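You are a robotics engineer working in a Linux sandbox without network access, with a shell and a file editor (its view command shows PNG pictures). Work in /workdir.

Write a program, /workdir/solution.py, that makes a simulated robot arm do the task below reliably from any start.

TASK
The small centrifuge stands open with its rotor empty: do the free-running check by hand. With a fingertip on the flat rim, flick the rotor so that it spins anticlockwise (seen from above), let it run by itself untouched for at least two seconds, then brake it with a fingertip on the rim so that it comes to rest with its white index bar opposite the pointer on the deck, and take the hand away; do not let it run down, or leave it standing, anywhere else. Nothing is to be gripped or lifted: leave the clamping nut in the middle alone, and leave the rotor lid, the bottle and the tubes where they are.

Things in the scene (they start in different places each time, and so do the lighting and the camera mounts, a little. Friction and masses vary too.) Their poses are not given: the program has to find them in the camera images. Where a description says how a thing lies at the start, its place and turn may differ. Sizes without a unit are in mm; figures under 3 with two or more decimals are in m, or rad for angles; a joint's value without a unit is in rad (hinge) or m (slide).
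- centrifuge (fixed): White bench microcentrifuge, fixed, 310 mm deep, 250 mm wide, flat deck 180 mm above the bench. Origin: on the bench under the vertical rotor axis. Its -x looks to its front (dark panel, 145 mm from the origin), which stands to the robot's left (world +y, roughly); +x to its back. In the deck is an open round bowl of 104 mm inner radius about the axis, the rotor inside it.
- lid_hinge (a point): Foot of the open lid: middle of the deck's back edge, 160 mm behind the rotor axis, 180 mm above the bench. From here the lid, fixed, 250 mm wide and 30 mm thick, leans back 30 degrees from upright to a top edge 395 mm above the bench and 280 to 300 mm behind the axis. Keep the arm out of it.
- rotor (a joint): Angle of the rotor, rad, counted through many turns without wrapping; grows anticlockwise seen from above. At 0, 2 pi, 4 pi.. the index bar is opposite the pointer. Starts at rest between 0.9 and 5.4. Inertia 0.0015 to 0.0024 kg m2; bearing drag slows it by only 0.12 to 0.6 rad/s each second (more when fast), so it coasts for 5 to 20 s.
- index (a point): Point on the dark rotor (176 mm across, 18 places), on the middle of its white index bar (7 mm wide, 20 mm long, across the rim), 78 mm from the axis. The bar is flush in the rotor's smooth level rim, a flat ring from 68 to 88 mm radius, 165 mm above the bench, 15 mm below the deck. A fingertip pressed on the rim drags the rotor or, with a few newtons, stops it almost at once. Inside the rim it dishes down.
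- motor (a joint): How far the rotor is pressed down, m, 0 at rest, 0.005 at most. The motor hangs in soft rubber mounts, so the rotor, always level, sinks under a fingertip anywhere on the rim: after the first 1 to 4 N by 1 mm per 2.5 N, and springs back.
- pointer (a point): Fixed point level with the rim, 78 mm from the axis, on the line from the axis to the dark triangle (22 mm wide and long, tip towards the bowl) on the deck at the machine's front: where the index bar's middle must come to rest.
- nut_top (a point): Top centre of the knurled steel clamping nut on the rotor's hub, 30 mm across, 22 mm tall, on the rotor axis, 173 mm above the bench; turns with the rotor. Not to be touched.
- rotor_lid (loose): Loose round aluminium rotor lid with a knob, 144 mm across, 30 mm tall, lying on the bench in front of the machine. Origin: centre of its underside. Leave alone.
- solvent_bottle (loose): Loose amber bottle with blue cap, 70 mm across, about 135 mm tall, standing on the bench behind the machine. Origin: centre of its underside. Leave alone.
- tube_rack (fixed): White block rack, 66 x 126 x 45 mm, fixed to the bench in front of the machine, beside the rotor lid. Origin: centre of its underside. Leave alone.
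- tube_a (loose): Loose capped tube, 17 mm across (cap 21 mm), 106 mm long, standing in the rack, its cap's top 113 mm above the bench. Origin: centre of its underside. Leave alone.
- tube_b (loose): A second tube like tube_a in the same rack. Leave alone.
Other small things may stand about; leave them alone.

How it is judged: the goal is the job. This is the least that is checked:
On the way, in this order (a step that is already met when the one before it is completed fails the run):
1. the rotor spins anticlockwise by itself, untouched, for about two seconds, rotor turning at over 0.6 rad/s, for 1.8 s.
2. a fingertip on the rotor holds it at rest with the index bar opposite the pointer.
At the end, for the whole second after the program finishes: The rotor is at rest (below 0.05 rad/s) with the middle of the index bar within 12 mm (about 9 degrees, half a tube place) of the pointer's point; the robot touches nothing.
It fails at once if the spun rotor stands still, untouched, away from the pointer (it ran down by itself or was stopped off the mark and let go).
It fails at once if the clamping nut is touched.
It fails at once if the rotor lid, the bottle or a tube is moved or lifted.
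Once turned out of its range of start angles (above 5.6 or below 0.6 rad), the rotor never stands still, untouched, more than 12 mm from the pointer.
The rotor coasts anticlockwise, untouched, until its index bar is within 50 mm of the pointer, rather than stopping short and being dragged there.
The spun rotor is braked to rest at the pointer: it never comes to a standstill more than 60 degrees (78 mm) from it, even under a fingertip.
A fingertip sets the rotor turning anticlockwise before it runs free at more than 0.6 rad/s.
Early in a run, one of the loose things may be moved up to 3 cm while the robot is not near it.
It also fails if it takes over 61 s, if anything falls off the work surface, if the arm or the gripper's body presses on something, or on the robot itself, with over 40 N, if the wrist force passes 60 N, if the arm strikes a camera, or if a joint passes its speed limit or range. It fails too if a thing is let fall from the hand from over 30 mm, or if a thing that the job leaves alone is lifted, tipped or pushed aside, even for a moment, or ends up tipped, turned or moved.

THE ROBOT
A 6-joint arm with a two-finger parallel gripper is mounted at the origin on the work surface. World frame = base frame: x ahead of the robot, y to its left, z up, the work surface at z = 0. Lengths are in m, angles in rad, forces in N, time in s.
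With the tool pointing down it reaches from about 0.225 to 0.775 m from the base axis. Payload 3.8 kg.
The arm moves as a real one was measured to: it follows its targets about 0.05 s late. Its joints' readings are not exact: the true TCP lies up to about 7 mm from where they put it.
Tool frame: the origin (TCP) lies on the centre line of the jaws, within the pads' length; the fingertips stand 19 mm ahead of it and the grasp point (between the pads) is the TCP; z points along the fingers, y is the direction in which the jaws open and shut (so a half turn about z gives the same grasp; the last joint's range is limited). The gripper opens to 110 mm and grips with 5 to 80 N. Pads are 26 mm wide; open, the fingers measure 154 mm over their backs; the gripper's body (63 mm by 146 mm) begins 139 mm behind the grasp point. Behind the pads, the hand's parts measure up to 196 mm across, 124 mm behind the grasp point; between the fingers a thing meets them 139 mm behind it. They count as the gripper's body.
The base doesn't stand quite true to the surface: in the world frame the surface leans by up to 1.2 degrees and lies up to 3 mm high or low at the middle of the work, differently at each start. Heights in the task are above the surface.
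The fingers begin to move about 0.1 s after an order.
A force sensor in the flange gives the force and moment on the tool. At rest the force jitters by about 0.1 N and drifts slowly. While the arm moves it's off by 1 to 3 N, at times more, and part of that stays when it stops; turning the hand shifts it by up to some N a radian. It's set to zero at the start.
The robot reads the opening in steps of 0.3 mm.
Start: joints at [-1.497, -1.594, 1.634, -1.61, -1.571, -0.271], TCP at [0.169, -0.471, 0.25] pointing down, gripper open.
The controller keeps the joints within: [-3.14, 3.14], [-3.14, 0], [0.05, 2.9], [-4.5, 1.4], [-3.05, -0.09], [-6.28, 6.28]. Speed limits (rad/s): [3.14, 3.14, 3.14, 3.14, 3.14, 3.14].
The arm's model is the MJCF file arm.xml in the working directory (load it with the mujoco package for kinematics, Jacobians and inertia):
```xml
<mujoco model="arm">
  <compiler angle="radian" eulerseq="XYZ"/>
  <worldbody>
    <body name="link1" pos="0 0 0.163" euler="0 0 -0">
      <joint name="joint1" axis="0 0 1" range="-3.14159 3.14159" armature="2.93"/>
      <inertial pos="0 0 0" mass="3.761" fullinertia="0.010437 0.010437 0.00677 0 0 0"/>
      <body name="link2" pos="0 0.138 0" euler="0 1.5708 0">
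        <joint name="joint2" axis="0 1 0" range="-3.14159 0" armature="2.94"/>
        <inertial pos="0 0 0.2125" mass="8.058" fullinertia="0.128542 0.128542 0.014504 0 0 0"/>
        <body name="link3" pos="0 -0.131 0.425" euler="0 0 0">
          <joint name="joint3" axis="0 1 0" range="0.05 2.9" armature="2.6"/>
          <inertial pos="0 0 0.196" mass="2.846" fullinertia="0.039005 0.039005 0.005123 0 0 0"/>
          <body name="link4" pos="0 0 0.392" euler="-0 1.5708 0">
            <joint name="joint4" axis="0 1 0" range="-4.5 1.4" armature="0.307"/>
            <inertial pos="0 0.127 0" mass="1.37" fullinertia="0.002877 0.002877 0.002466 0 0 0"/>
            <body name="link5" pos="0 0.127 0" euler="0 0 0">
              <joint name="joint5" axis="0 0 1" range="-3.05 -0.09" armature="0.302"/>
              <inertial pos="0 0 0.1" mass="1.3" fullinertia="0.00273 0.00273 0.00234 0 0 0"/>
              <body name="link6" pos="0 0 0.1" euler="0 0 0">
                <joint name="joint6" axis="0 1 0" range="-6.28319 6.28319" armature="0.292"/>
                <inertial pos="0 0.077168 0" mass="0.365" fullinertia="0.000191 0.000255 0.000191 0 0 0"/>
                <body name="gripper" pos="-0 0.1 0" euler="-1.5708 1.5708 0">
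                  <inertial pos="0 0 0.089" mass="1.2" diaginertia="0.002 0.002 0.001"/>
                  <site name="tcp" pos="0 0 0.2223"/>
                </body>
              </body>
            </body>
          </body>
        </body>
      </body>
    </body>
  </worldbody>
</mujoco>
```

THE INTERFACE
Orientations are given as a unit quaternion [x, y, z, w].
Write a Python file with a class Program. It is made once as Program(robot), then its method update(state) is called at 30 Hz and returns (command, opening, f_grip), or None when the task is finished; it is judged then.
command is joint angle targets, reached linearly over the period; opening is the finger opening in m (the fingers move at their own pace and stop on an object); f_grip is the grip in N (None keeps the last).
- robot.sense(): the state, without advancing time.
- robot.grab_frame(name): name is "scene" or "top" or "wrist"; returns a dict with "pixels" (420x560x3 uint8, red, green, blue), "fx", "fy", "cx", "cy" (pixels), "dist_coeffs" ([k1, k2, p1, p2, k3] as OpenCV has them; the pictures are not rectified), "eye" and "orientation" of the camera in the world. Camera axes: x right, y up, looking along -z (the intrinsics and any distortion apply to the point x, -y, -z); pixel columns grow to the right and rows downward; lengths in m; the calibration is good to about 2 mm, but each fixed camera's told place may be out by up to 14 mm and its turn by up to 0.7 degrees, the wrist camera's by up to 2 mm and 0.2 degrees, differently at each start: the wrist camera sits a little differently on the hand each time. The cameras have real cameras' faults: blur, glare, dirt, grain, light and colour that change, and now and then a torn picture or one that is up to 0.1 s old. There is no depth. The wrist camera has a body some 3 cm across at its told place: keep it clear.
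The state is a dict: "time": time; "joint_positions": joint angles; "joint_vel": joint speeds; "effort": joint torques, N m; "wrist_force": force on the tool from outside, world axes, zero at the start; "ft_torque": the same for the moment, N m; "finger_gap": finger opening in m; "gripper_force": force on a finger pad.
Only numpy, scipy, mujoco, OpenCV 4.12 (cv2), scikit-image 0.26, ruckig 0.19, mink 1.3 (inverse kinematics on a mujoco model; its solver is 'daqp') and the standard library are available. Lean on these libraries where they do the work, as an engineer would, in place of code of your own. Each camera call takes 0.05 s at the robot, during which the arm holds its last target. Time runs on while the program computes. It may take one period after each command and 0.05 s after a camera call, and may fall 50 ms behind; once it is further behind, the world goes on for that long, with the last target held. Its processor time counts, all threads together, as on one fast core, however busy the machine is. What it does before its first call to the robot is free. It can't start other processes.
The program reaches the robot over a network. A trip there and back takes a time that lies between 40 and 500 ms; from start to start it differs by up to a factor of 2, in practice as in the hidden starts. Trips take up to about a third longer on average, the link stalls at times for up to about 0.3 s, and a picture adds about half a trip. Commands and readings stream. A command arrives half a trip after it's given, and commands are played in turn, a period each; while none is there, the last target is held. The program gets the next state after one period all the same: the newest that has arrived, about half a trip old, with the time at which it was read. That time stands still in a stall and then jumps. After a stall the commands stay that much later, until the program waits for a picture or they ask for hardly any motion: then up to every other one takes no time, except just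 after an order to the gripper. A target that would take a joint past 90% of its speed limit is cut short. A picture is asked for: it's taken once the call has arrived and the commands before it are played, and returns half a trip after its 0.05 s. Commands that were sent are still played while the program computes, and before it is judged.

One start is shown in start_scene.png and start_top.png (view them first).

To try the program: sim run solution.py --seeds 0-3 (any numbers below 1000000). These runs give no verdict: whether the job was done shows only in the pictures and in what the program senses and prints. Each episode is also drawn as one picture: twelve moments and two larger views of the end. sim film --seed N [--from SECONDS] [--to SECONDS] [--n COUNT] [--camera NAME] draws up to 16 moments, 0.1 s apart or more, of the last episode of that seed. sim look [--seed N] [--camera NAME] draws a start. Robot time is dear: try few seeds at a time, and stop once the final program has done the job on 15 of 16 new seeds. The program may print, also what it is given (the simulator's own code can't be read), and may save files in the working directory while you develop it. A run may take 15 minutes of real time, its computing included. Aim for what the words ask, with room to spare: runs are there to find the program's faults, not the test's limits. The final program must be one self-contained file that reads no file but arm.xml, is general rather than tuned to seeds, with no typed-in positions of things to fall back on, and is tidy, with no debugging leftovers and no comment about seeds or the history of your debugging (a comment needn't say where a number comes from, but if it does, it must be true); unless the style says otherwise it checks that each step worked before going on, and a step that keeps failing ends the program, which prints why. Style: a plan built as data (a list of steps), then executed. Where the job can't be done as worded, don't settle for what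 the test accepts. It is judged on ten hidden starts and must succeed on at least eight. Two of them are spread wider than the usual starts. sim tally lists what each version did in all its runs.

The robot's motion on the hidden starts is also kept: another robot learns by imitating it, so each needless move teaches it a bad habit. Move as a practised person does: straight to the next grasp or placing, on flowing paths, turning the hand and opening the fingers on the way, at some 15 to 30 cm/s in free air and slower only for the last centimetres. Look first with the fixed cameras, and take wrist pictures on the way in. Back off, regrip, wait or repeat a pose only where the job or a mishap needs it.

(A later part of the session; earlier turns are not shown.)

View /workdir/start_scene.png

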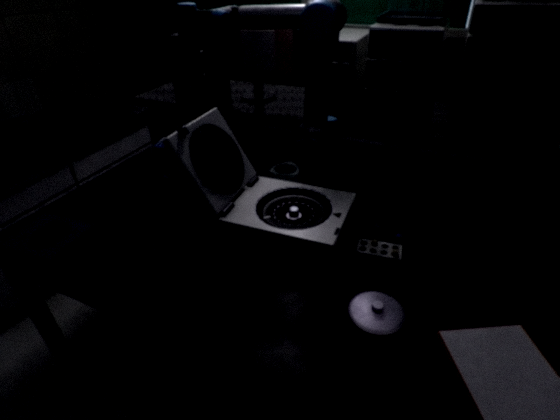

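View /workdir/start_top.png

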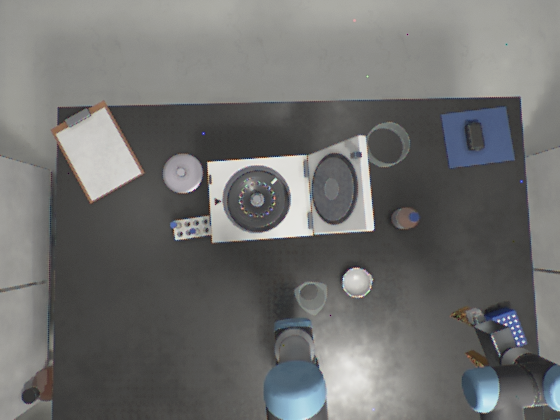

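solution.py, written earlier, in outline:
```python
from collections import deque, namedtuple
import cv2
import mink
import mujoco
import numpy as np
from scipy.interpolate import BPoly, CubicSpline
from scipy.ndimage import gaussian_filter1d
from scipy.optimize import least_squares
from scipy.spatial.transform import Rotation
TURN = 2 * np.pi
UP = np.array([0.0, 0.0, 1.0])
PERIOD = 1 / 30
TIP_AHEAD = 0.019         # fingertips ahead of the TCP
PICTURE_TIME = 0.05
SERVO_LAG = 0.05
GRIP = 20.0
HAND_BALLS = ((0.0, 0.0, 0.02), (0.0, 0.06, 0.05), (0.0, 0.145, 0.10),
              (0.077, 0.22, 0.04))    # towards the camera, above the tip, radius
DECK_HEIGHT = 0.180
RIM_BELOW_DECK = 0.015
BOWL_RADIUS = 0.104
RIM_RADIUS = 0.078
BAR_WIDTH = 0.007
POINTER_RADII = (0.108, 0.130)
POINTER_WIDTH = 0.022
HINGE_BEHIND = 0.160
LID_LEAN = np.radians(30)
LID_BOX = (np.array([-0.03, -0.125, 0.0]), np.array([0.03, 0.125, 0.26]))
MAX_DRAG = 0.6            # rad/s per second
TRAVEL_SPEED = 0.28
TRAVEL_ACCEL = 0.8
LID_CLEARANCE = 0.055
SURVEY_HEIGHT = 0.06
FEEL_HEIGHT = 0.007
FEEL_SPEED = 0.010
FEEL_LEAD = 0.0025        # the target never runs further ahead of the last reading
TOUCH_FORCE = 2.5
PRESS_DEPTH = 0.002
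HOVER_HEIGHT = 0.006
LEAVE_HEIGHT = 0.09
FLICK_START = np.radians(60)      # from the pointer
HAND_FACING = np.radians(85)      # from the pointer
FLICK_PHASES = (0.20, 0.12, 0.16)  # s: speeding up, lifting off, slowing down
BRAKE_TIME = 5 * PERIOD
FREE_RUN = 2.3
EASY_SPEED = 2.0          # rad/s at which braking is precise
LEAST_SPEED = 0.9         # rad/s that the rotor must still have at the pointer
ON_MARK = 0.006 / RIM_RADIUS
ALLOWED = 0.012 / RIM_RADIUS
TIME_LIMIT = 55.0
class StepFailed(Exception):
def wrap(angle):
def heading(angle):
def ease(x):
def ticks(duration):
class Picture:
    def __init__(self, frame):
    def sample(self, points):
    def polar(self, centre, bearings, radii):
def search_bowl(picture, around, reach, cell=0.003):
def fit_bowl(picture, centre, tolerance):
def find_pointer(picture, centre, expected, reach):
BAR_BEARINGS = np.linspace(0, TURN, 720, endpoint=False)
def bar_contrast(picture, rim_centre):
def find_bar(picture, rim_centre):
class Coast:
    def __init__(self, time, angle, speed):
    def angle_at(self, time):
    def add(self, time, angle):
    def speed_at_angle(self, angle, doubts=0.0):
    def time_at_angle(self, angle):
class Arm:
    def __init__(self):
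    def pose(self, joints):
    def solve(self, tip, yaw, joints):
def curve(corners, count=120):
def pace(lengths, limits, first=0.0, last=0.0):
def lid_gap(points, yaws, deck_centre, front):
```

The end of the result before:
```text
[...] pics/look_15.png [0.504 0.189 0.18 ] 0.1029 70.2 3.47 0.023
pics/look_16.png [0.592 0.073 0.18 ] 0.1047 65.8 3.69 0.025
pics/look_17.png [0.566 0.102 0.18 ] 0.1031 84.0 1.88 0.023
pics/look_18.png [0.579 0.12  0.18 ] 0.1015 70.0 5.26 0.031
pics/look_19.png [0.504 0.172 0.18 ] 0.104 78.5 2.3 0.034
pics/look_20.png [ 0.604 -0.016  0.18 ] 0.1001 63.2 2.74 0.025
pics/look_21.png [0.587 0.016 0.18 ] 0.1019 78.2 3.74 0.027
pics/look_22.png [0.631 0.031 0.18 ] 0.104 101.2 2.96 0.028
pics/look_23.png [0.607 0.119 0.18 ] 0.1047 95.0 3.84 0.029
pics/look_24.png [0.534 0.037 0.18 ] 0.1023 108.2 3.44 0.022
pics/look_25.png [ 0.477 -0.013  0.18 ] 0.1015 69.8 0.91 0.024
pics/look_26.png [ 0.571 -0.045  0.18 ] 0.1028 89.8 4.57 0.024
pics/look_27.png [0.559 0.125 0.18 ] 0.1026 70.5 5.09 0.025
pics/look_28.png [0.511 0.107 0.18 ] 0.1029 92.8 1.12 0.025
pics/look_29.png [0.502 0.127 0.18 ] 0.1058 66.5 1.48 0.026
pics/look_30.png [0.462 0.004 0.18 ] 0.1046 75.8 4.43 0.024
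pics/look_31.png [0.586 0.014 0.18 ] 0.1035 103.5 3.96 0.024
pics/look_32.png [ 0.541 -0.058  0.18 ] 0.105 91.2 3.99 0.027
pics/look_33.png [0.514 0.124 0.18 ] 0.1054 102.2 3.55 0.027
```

```bash
cd /workdir; python -c "
import cv2,numpy as np
im=[cv2.resize(cv2.imread(f'pics/look_{i}.png')[140:280,210:360],None,fx=4,fy=4,interpolation=cv2.INTER_CUBIC) for i in (11,12,20)]
cv2.imwrite('m.png',np.hstack(im))"
cat > dev/tail.py <<'E'

import pickle, time as _t
_Base = Program
class Program(_Base):
    def __init__(s, robot):
        s.log=[]; s.pics=[]; s.step=''
        super().__init__(robot)
        def named(st):
            def f():
                s.step=st.name; print('%.2f'%s.state['time'], st.name); return st.action()
            return f
        s.plan=[Step(st.name,named(st),st.tries) for st in s.plan]
    def look(s, cam):
        t0=s.robot.sense()['time']
        p,t=super().look(cam)
        s.pics.append(dict(cam=cam,frame=p.frame,t0=t0,t1=s.state['time'],t=t,step=s.step)); return p,t
    def update(s, st):
        try: r=super().update(st)
        except Exception:
            import traceback; print(traceback.format_exc()); r=None
        s.log.append(dict(st=st,step=s.step,tip=s.tip.copy(),q=s.joints.copy(),eff=s.effect_time() if s.picture_waits else 0, rim=None if s.rim is None else s.rim.copy()))
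        if r is None:
            c=s.coast
            name='/workdir/dev/log_%d.pkl'%(_t.time()*1000)
            print(name[13:], 'rim',s.rim,'start',s.start_angle,'h',s.half_trip())
            if c: print('speed',c.speed,'drag',c.drag,'stop',s.stop_angle)
            pickle.dump(dict(log=s.log,pics=s.pics,rim=s.rim,pointer=s.pointer,sight=c and c.sightings,stop=s.stop_angle,tstop=s.stop_angle and c.time_at_angle(s.stop_angle),free=s.free_since,start=s.start_angle),open(name,'wb'))
        return r
E
cat > dev/go.sh <<'E'
cd /workdir; cat solution.py dev/tail.py > dev/dbg.py; sim run dev/dbg.py --seeds $1
E
```

View /workdir/m.png

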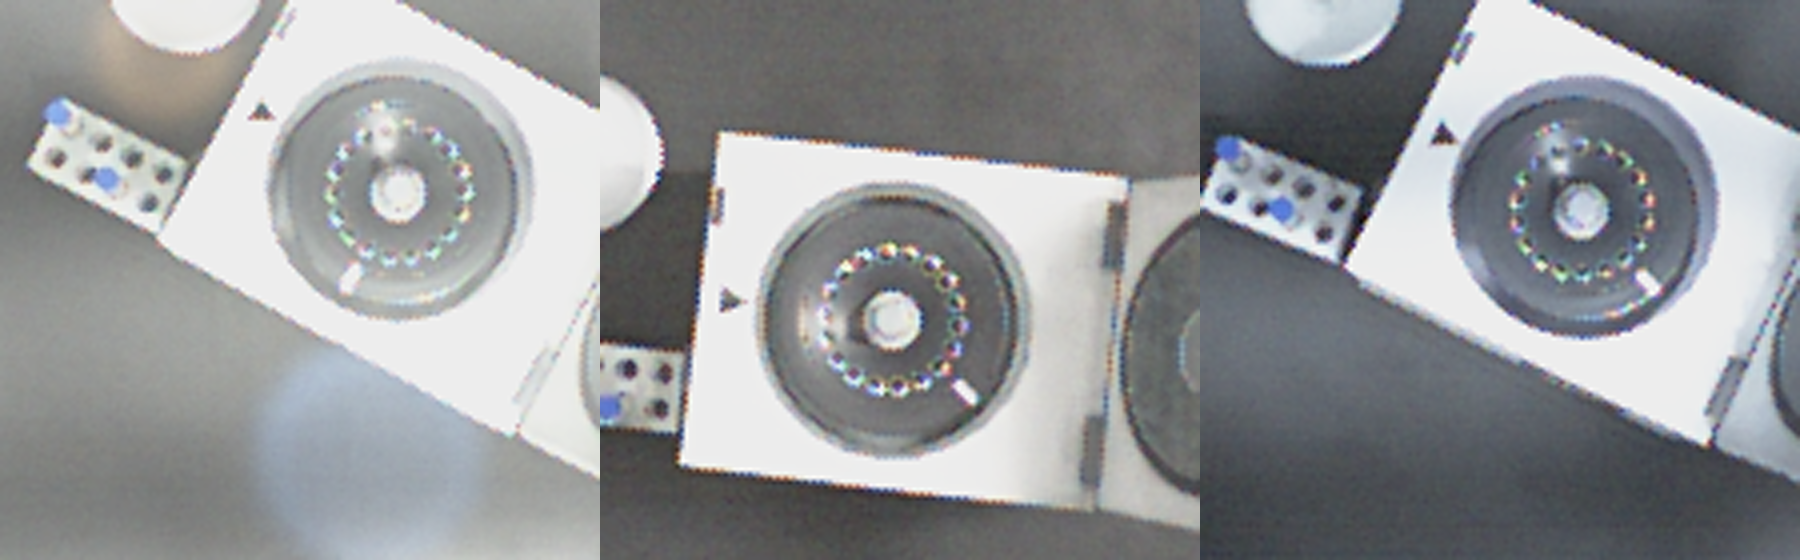

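```bash
cd /workdir; sh dev/go.sh 12
```

```text
seed 12: ran (13.68 s)
  peaks (forces smoothed over 0.04 s; joint_speed as a share of its limit): {'wrist_N': 7.9, 'joint_speed': 0.25}
  printed:
    0.00 find the centrifuge
    find the centrifuge, try 1 of 4: no round bowl edge of the right size is to be seen
    0.11 find the centrifuge
    find the centrifuge, try 2 of 4: no round bowl edge of the right size is to be seen
    0.28 find the centrifuge
    find the centrifuge, try 3 of 4: no round bowl edge of the right size is to be seen
    0.44 find the centrifuge
    0.61 reach over the rotor
    4.17 survey the rotor
    4.43 press on the rim
    6.47 flick the rotor
    6.97 watch it run free
    9.12 brake at the pointer
    10.16 settle on the mark
    11.19 take the hand away
    12.18 check the result
    Done: the bar rests -1.2 mm from the pointer.
    log_1799218077335.pkl rim [0.51091678 0.04019881 0.16709472] start 2.4506890476359247 h 0.038866666666666654
    speed 2.8246713868787947 drag 0.4439319019764161 stop 12.566370614359172
seed 12 drawn, picture: /workdir/pics/film_3_12.png
1 run
```

```bash
cd /workdir; cat > dev/an.py <<'E'
import sys,pickle,glob; sys.path.insert(0,'.')
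from solution import *
np.set_printoptions(precision=2,suppress=True,linewidth=200)
p=sorted(glob.glob('dev/log_*.pkl'))[int(sys.argv[1])]
L=pickle.load(open(p,'rb')); arm=Arm(); rim=L['rim']
def pol(t):
    d=t-rim; return np.array([np.hypot(*d[:2])*1e3, np.degrees(wrap(np.arctan2(d[1],d[0])-L['pointer'])), d[2]*1e3])
for e in L['log']:
    if e['step'][:4] in('pres','flic','brak','sett') or (e['step'][:4]=='watc'):
        st=e['st']; t,_=arm.pose(st['joint_positions'])
        if pol(t)[2]<12: print(e['step'][:5],'%.3f'%st['time'],pol(t),st['wrist_force'],'| %.3f'%e['eff'],pol(e['tip']))
print('tstop',L['tstop'],'free',L['free'])
S=np.array(L['sight']); c=np.polyfit(S[:,0]-L['free'],S[:,1],2); print(c); print(np.c_[S,1e3*(S[:,1]-np.polyval(c,S[:,0]-L['free']))/np.polyval(np.polyder(c),S[:,0]-L['free'])])
print([round(q['t1']-q['t0'],3) for q in L['pics']])
W=[q['frame']['pixels'][...,::-1] for q in L['pics'] if q['cam']=='wrist']
W=[W[i] for i in (0,1,2,3,-2,-1)]
cv2.imwrite('m.png',np.vstack([np.hstack(W[:3]),np.hstack(W[3:])]))
E
python dev/an.py -1
```

View /workdir/m.png

View /workdir/pics/film_3_12.png

```text
press 5.067 [78.19 60.11 11.68] [ 0.52 -1.59 -0.38] | 5.228 [78.   60.   10.93]
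press 5.092 [78.15 60.11 11.63] [ 0.9  -1.42  0.34] | 5.257 [78.  60.  10.6]
press 5.133 [78.01 60.03 11.64] [ 0.9  -1.49  0.69] | 5.294 [78.   60.   10.26]
press 5.158 [78.   60.02 11.51] [ 0.94 -1.15  1.06] | 5.328 [78.   60.    9.93]
press 5.200 [77.97 60.01 11.17] [ 0.58 -1.68  0.87] | 5.361 [78.  60.   9.6]
press 5.225 [78.   60.   10.91] [ 0.48 -1.46  0.48] | 5.394 [78.   60.    9.26]
press 5.267 [77.99 60.   10.52] [ 0.99 -1.06  0.65] | 5.428 [78.   60.    8.93]
press 5.300 [78.01 60.02 10.18] [ 0.45 -1.32  0.33] | 5.461 [78.  60.   8.6]
press 5.333 [78.   60.    9.88] [ 0.53 -1.61  0.18] | 5.494 [78.   60.    8.26]
press 5.367 [78.   60.    9.48] [ 0.55 -1.45  0.18] | 5.528 [78.   60.    7.93]
press 5.392 [78.   59.99  9.25] [ 0.55 -1.6   0.18] | 5.561 [78.  60.   7.6]
press 5.433 [77.97 60.02  8.88] [ 0.14 -1.59  0.68] | 5.594 [78.   60.    7.26]
press 5.458 [78.01 59.99  8.6 ] [ 0.52 -1.47  0.47] | 5.628 [78.   60.    6.93]
press 5.492 [78.01 59.99  8.26] [ 0.06 -1.64  0.59] | 5.661 [78.  60.   6.6]
press 5.533 [77.99 59.98  7.87] [ 0.81 -1.54 -0.06] | 5.694 [78.   60.    6.26]
press 5.558 [77.99 59.99  7.61] [ 0.72 -1.62  0.54] | 5.724 [78.   60.    5.93]
press 5.600 [78.01 59.97  7.19] [ 0.52 -1.8   0.1 ] | 5.757 [78.  60.   5.6]
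press 5.625 [78.05 60.    6.9 ] [ 0.95 -1.22  0.09] | 5.786 [78.   60.    5.26]
press 5.667 [78.   60.    6.53] [ 0.93 -1.49 -0.21] | 5.824 [78.   60.    4.93]
press 5.700 [77.98 60.    6.19] [ 1.03 -1.37 -0.26] | 5.857 [78.  60.   4.6]
press 5.733 [78.   60.    5.84] [ 0.75 -1.27 -0.21] | 5.894 [78.   60.    4.26]
press 5.767 [78.02 59.98  5.51] [ 0.3  -1.14  0.05] | 5.928 [78.   60.    3.93]
press 5.800 [77.99 59.99  5.18] [ 0.52 -1.35  0.4 ] | 5.961 [78.  60.   3.6]
press 5.825 [77.99 60.01  4.92] [ 0.72 -1.38  0.58] | 5.994 [78.   60.    3.26]
press 5.867 [78.01 60.02  4.5 ] [ 1.01 -2.03  0.36] | 6.028 [78.   60.    2.93]
press 5.900 [77.99 60.01  4.16] [ 0.43 -1.6  -0.37] | 6.061 [78.  60.   2.6]
press 5.933 [77.99 60.    3.87] [ 0.9  -1.33  0.47] | 6.094 [78.   60.    2.26]
press 5.967 [78.   60.01  3.5 ] [ 1.24 -1.16  0.6 ] | 6.128 [78.   60.    1.93]
press 5.992 [77.99 60.    3.28] [ 0.89 -1.16  0.2 ] | 6.161 [78.  60.   1.6]
press 6.033 [77.99 60.01  2.85] [ 0.84 -0.98  0.43] | 6.194 [78.   60.    1.26]
press 6.067 [78.  60.   2.5] [ 1.6  -0.82  0.53] | 6.228 [78.   60.    0.93]
press 6.100 [78.   60.01  2.18] [ 1.39 -0.73  1.17] | 6.261 [78.  60.   0.6]
press 6.133 [78.02 59.98  1.82] [ 1.22 -1.38  0.42] | 6.294 [78.   60.    0.26]
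press 6.167 [77.98 60.    1.52] [ 0.93 -1.08  0.75] | 6.328 [78.   60.   -0.07]
press 6.200 [77.98 59.97  1.21] [ 0.51 -1.26  1.35] | 6.361 [78.  60.  -0.4]
press 6.233 [78.01 60.01  0.85] [ 0.2  -1.39  2.33] | 6.394 [78.   60.   -0.74]
press 6.267 [77.99 59.97  0.59] [ 0.24 -1.1   2.51] | 6.428 [78.   60.   -1.07]
press 6.300 [77.98 59.98  0.26] [-0.3  -0.96  3.03] | 6.461 [78.  60.  -1.4]
press 6.333 [78.   59.93 -0.02] [ 0.08 -1.29  3.37] | 6.494 [78.   60.   -1.74]
press 6.367 [77.98 59.93 -0.3 ] [ 0.06 -1.02  4.12] | 6.528 [78.  60.  -1.8]
press 6.400 [77.95 59.93 -0.61] [-0.04 -1.04  4.57] | 6.561 [78.   60.   -1.93]
press 6.425 [77.98 59.9  -0.83] [ 0.07 -1.    4.79] | 6.594 [78. 60. -2.]
flick 6.467 [78.   59.88 -1.21] [-0.25 -0.31  5.91] | 6.628 [78.   60.13 -2.  ]
flick 6.500 [77.98 59.89 -1.45] [-1.15 -0.53  5.72] | 6.661 [78.   61.18 -2.  ]
flick 6.533 [77.99 59.88 -1.56] [-0.66 -0.42  6.1 ] | 6.694 [78.   63.71 -2.  ]
flick 6.567 [77.97 59.85 -1.6 ] [-0.84 -0.62  6.41] | 6.728 [78.   67.89 -2.  ]
flick 6.600 [77.98 59.93 -1.63] [-0.5  -0.18  6.45] | 6.761 [78.   73.55 -2.  ]
flick 6.633 [77.97 60.35 -1.67] [0.51 1.06 6.89] | 6.794 [78.   80.13 -2.  ]
flick 6.667 [78.   61.82 -1.72] [1.26 1.94 6.58] | 6.828 [78.   86.85 -1.1 ]
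flick 6.700 [77.88 64.64 -1.67] [0.58 3.2  6.89] | 6.861 [78.   93.56  1.01]
flick 6.733 [77.81 69.09 -1.71] [1.09 2.85 6.86] | 6.894 [ 78.   100.27   3.47]
flick 6.750 [77.74 71.84 -1.72] [-0.07  2.76  7.62] | 6.928 [ 78.   106.98   5.41]
flick 6.792 [77.7  79.77 -1.52] [-0.11  1.35  4.64] | 6.961 [ 78.   113.07   6.  ]
flick 6.833 [77.75 88.22 -0.19] [-0.66 -0.75  1.23] | 6.994 [ 78.   117.46   6.  ]
flick 6.867 [77.89 94.95  1.72] [-1.57 -1.56 -0.13] | 7.028 [ 78.   119.78   6.  ]
flick 6.892 [ 77.9  100.08   3.36] [-0.02 -0.42  0.22] | 7.061 [ 78.  120.4   6. ]
flick 6.933 [ 77.74 108.33   5.54] [ 0.44 -1.39  1.83] | 7.094 [ 78.  120.4   6. ]
watch 6.967 [ 77.77 114.06   6.31] [ 2.32 -2.43  1.7 ] | 7.303 [ 78.  120.4   6. ]
watch 7.175 [ 78.04 120.54   5.97] [ 0.3  -1.31 -0.04] | 7.494 [ 78.  120.4   6. ]
watch 7.367 [ 78.   120.4    5.99] [ 0.1  -1.06  0.02] | 7.686 [ 78.  120.4   6. ]
watch 7.575 [ 78.03 120.4    5.96] [ 0.28 -1.33 -0.2 ] | 7.886 [ 78.  120.4   6. ]
watch 7.758 [ 77.98 120.39   6.03] [ 0.41 -1.18  0.2 ] | 8.094 [ 78.  120.4   6. ]
watch 7.967 [ 78.02 120.41   5.98] [ 0.5  -1.2   0.23] | 8.303 [ 78.  120.4   6. ]
watch 8.175 [ 78.01 120.4    6.  ] [ 0.41 -1.33  0.34] | 8.486 [ 78.  120.4   6. ]
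watch 8.367 [ 78.01 120.4    6.01] [ 0.18 -1.26  0.49] | 8.686 [ 78.  120.4   6. ]
watch 8.542 [ 77.99 120.41   5.97] [ 0.77 -1.23  0.22] | 8.858 [ 78.  120.4   6. ]
watch 8.733 [ 78.01 120.41   5.99] [ 0.24 -1.2   0.34] | 9.047 [ 78.  120.4   6. ]
watch 8.925 [ 78.01 120.4    5.99] [ 0.37 -0.99 -0.11] | 9.250 [ 78.  120.4   6. ]
brake 9.125 [ 78.   120.4    5.98] [ 0.29 -1.55  0.62] | 9.283 [ 78.  120.4   6. ]
brake 9.150 [ 78.   120.4    6.01] [ 0.45 -1.36  0.48] | 9.317 [ 78.  120.4   6. ]
brake 9.192 [ 78.01 120.4    6.  ] [ 0.32 -1.47  0.22] | 9.350 [ 78.  120.4   6. ]
brake 9.225 [ 77.99 120.4    6.  ] [ 0.32 -1.3   0.47] | 9.383 [ 78.  120.4   6. ]
brake 9.258 [ 78.   120.41   5.95] [ 0.39 -1.16  0.1 ] | 9.417 [ 78.  120.4   6. ]
brake 9.292 [ 78.   120.42   6.02] [ 0.68 -1.12  0.47] | 9.450 [ 78.  120.4   6. ]
brake 9.325 [ 78.   120.41   6.  ] [ 0.53 -0.97  0.43] | 9.483 [ 78.  120.4   6. ]
brake 9.358 [ 77.99 120.4    6.01] [ 0.65 -1.07  0.35] | 9.517 [ 78.  120.4   6. ]
brake 9.392 [ 77.99 120.41   6.01] [ 0.37 -1.15  0.34] | 9.550 [ 78.  120.4   6. ]
brake 9.425 [ 78.01 120.39   5.96] [ 0.1  -1.3   0.04] | 9.583 [ 78.  120.4   6. ]
brake 9.450 [ 77.98 120.42   6.  ] [ 0.34 -1.2  -0.02] | 9.617 [ 78.  120.4   6. ]
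brake 9.492 [ 77.98 120.41   6.04] [ 0.18 -1.12  0.15] | 9.650 [ 78.  120.4   6. ]
brake 9.508 [ 78.01 120.4    5.99] [ 0.36 -1.54  0.25] | 9.683 [ 78.  120.4   6. ]
brake 9.558 [ 78.   120.39   6.  ] [ 0.59 -1.14  0.3 ] | 9.717 [ 78.  120.4   6. ]
brake 9.592 [ 77.98 120.41   6.01] [ 0.2  -1.19  0.45] | 9.750 [ 78.  120.4   6. ]
brake 9.625 [ 77.97 120.42   6.01] [ 0.43 -1.    0.49] | 9.783 [ 78.  120.4   6. ]
brake 9.658 [ 78.01 120.4    6.  ] [ 0.42 -1.59  0.39] | 9.817 [ 78.  120.4   6. ]
brake 9.692 [ 78.   120.39   6.  ] [ 0.17 -1.35  0.19] | 9.850 [ 78.   120.4    5.96]
brake 9.725 [ 78.   120.41   6.01] [ 0.35 -1.57  0.33] | 9.883 [ 78.   120.4    4.77]
brake 9.758 [ 78.01 120.41   6.03] [ 0.12 -1.22  0.42] | 9.917 [ 78.   120.4    2.52]
brake 9.792 [ 78.   120.41   6.01] [ 0.18 -1.14  0.1 ] | 9.950 [ 78.   120.4    0.02]
brake 9.825 [ 78.   120.41   5.98] [ 0.46 -1.39  0.31] | 9.983 [ 78.   120.4   -1.91]
brake 9.858 [ 77.94 120.43   5.73] [-0.03 -1.68  2.01] | 10.017 [ 78.  120.4  -2.5]
brake 9.892 [ 77.9  120.5    4.66] [ 0.46 -1.57  1.34] | 10.050 [ 78.  120.4  -2.5]
brake 9.908 [ 77.84 120.49   3.79] [ 0.82 -1.8   1.37] | 10.083 [ 78.  120.4  -2.5]
brake 9.958 [ 77.87 120.54   0.43] [ 1.45 -3.2   4.69] | 10.117 [ 78.  120.4  -2.5]
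brake 9.992 [ 77.85 120.62  -1.25] [0.26 0.3  5.17] | 10.150 [ 78.  120.4  -2.5]
brake 10.025 [ 77.88 120.53  -2.05] [ 0.72 -1.9   7.54] | 10.183 [ 78.  120.4  -2.5]
brake 10.058 [ 77.88 120.53  -2.21] [ 0.02 -1.91  7.89] | 10.217 [ 78.  120.4  -2.5]
brake 10.092 [ 77.8  120.56  -2.14] [-0.19 -1.61  7.72] | 10.250 [ 78.  120.4  -2.5]
brake 10.125 [ 77.8  120.62  -2.05] [-0.19 -1.77  7.72] | 10.283 [ 78.  120.4  -2.5]
settl 10.158 [ 77.8  120.65  -1.98] [ 0.09 -1.17  7.77] | 10.494 [ 78.   120.26  -2.5 ]
settl 10.367 [ 77.79 120.61  -1.97] [ 0.03 -1.91  7.46] | 10.528 [ 78.   119.84  -2.5 ]
settl 10.400 [ 77.78 120.64  -1.95] [-0.17 -1.93  7.85] | 10.561 [ 78.  119.2  -2.5]
settl 10.433 [ 77.78 120.61  -1.98] [-0.06 -1.88  7.42] | 10.594 [ 78.   118.38  -2.5 ]
settl 10.467 [ 77.78 120.5   -1.97] [ 0.35 -1.81  7.63] | 10.628 [ 78.   117.41  -2.5 ]
settl 10.500 [ 77.75 120.27  -1.94] [-0.02 -2.28  7.77] | 10.661 [ 78.   116.33  -2.5 ]
settl 10.533 [ 77.76 119.76  -1.96] [-0.27 -2.35  8.35] | 10.694 [ 78.   115.19  -2.5 ]
settl 10.567 [ 77.77 119.05  -1.99] [ 0.5  -1.99  7.95] | 10.728 [ 78.   114.03  -2.5 ]
settl 10.600 [ 77.76 118.14  -2.  ] [-0.34 -2.05  8.05] | 10.761 [ 78.   112.88  -2.5 ]
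settl 10.633 [ 77.74 117.13  -1.97] [-0.46 -2.22  7.74] | 10.794 [ 78.   111.79  -2.5 ]
settl 10.667 [ 77.74 116.    -1.98] [-0.37 -2.04  8.18] | 10.828 [ 78.  110.8  -2.5]
settl 10.700 [ 77.76 114.81  -2.  ] [-0.72 -1.71  8.3 ] | 10.861 [ 78.   109.94  -2.5 ]
settl 10.733 [ 77.74 113.73  -1.98] [-1.18 -1.21  7.6 ] | 10.894 [ 78.   109.27  -2.5 ]
settl 10.767 [ 77.73 112.86  -1.95] [-0.64 -3.02  7.74] | 10.928 [ 78.   108.81  -2.5 ]
settl 10.800 [ 77.74 111.95  -1.99] [ 0.32 -2.3   7.48] | 10.961 [ 78.   108.62  -2.5 ]
settl 10.833 [ 77.69 110.99  -1.98] [ 0.47 -1.64  7.59] | 10.994 [ 78.   108.61  -2.5 ]
settl 10.867 [ 77.71 110.15  -1.99] [-0.6  -1.28  7.51] | 11.028 [ 78.   108.61  -2.5 ]
settl 10.900 [ 77.71 109.46  -1.99] [-1.19 -1.37  7.15] | 11.061 [ 78.   108.61  -2.5 ]
settl 10.925 [ 77.69 109.08  -1.98] [-0.92 -1.39  7.6 ] | 11.094 [ 78.   108.61  -2.5 ]
settl 10.967 [ 77.68 108.75  -1.95] [-0.7  -1.69  7.18] | 11.128 [ 78.   108.61  -2.5 ]
settl 10.992 [ 77.69 108.71  -1.96] [-0.72 -2.11  7.7 ] | 11.161 [ 78.   108.61  -2.5 ]
tstop 9.95675196654545 free 6.8877999999999995
[-0.24  3.8   3.09]
[[  7.05   3.7   -2.66]
 [  7.24   4.42   2.15]
 [  7.44   5.11   1.81]
 [  7.64   5.81   3.69]
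 [  7.84   6.5   -3.15]
 [  8.05   7.15 -12.98]
 [  8.24   7.83  14.3 ]
 [  8.61   8.95   2.59]
 [  8.81   9.47 -12.56]
 [  9.    10.09   6.82]]
[0.108, 0.167, 0.167, 0.167, 0.258, 0.175, 0.158, 0.158, 0.15, 0.175, 0.175, 0.15, 0.158, 0.158, 0.158, 0.167, 0.175, 0.158, 0.175]
```

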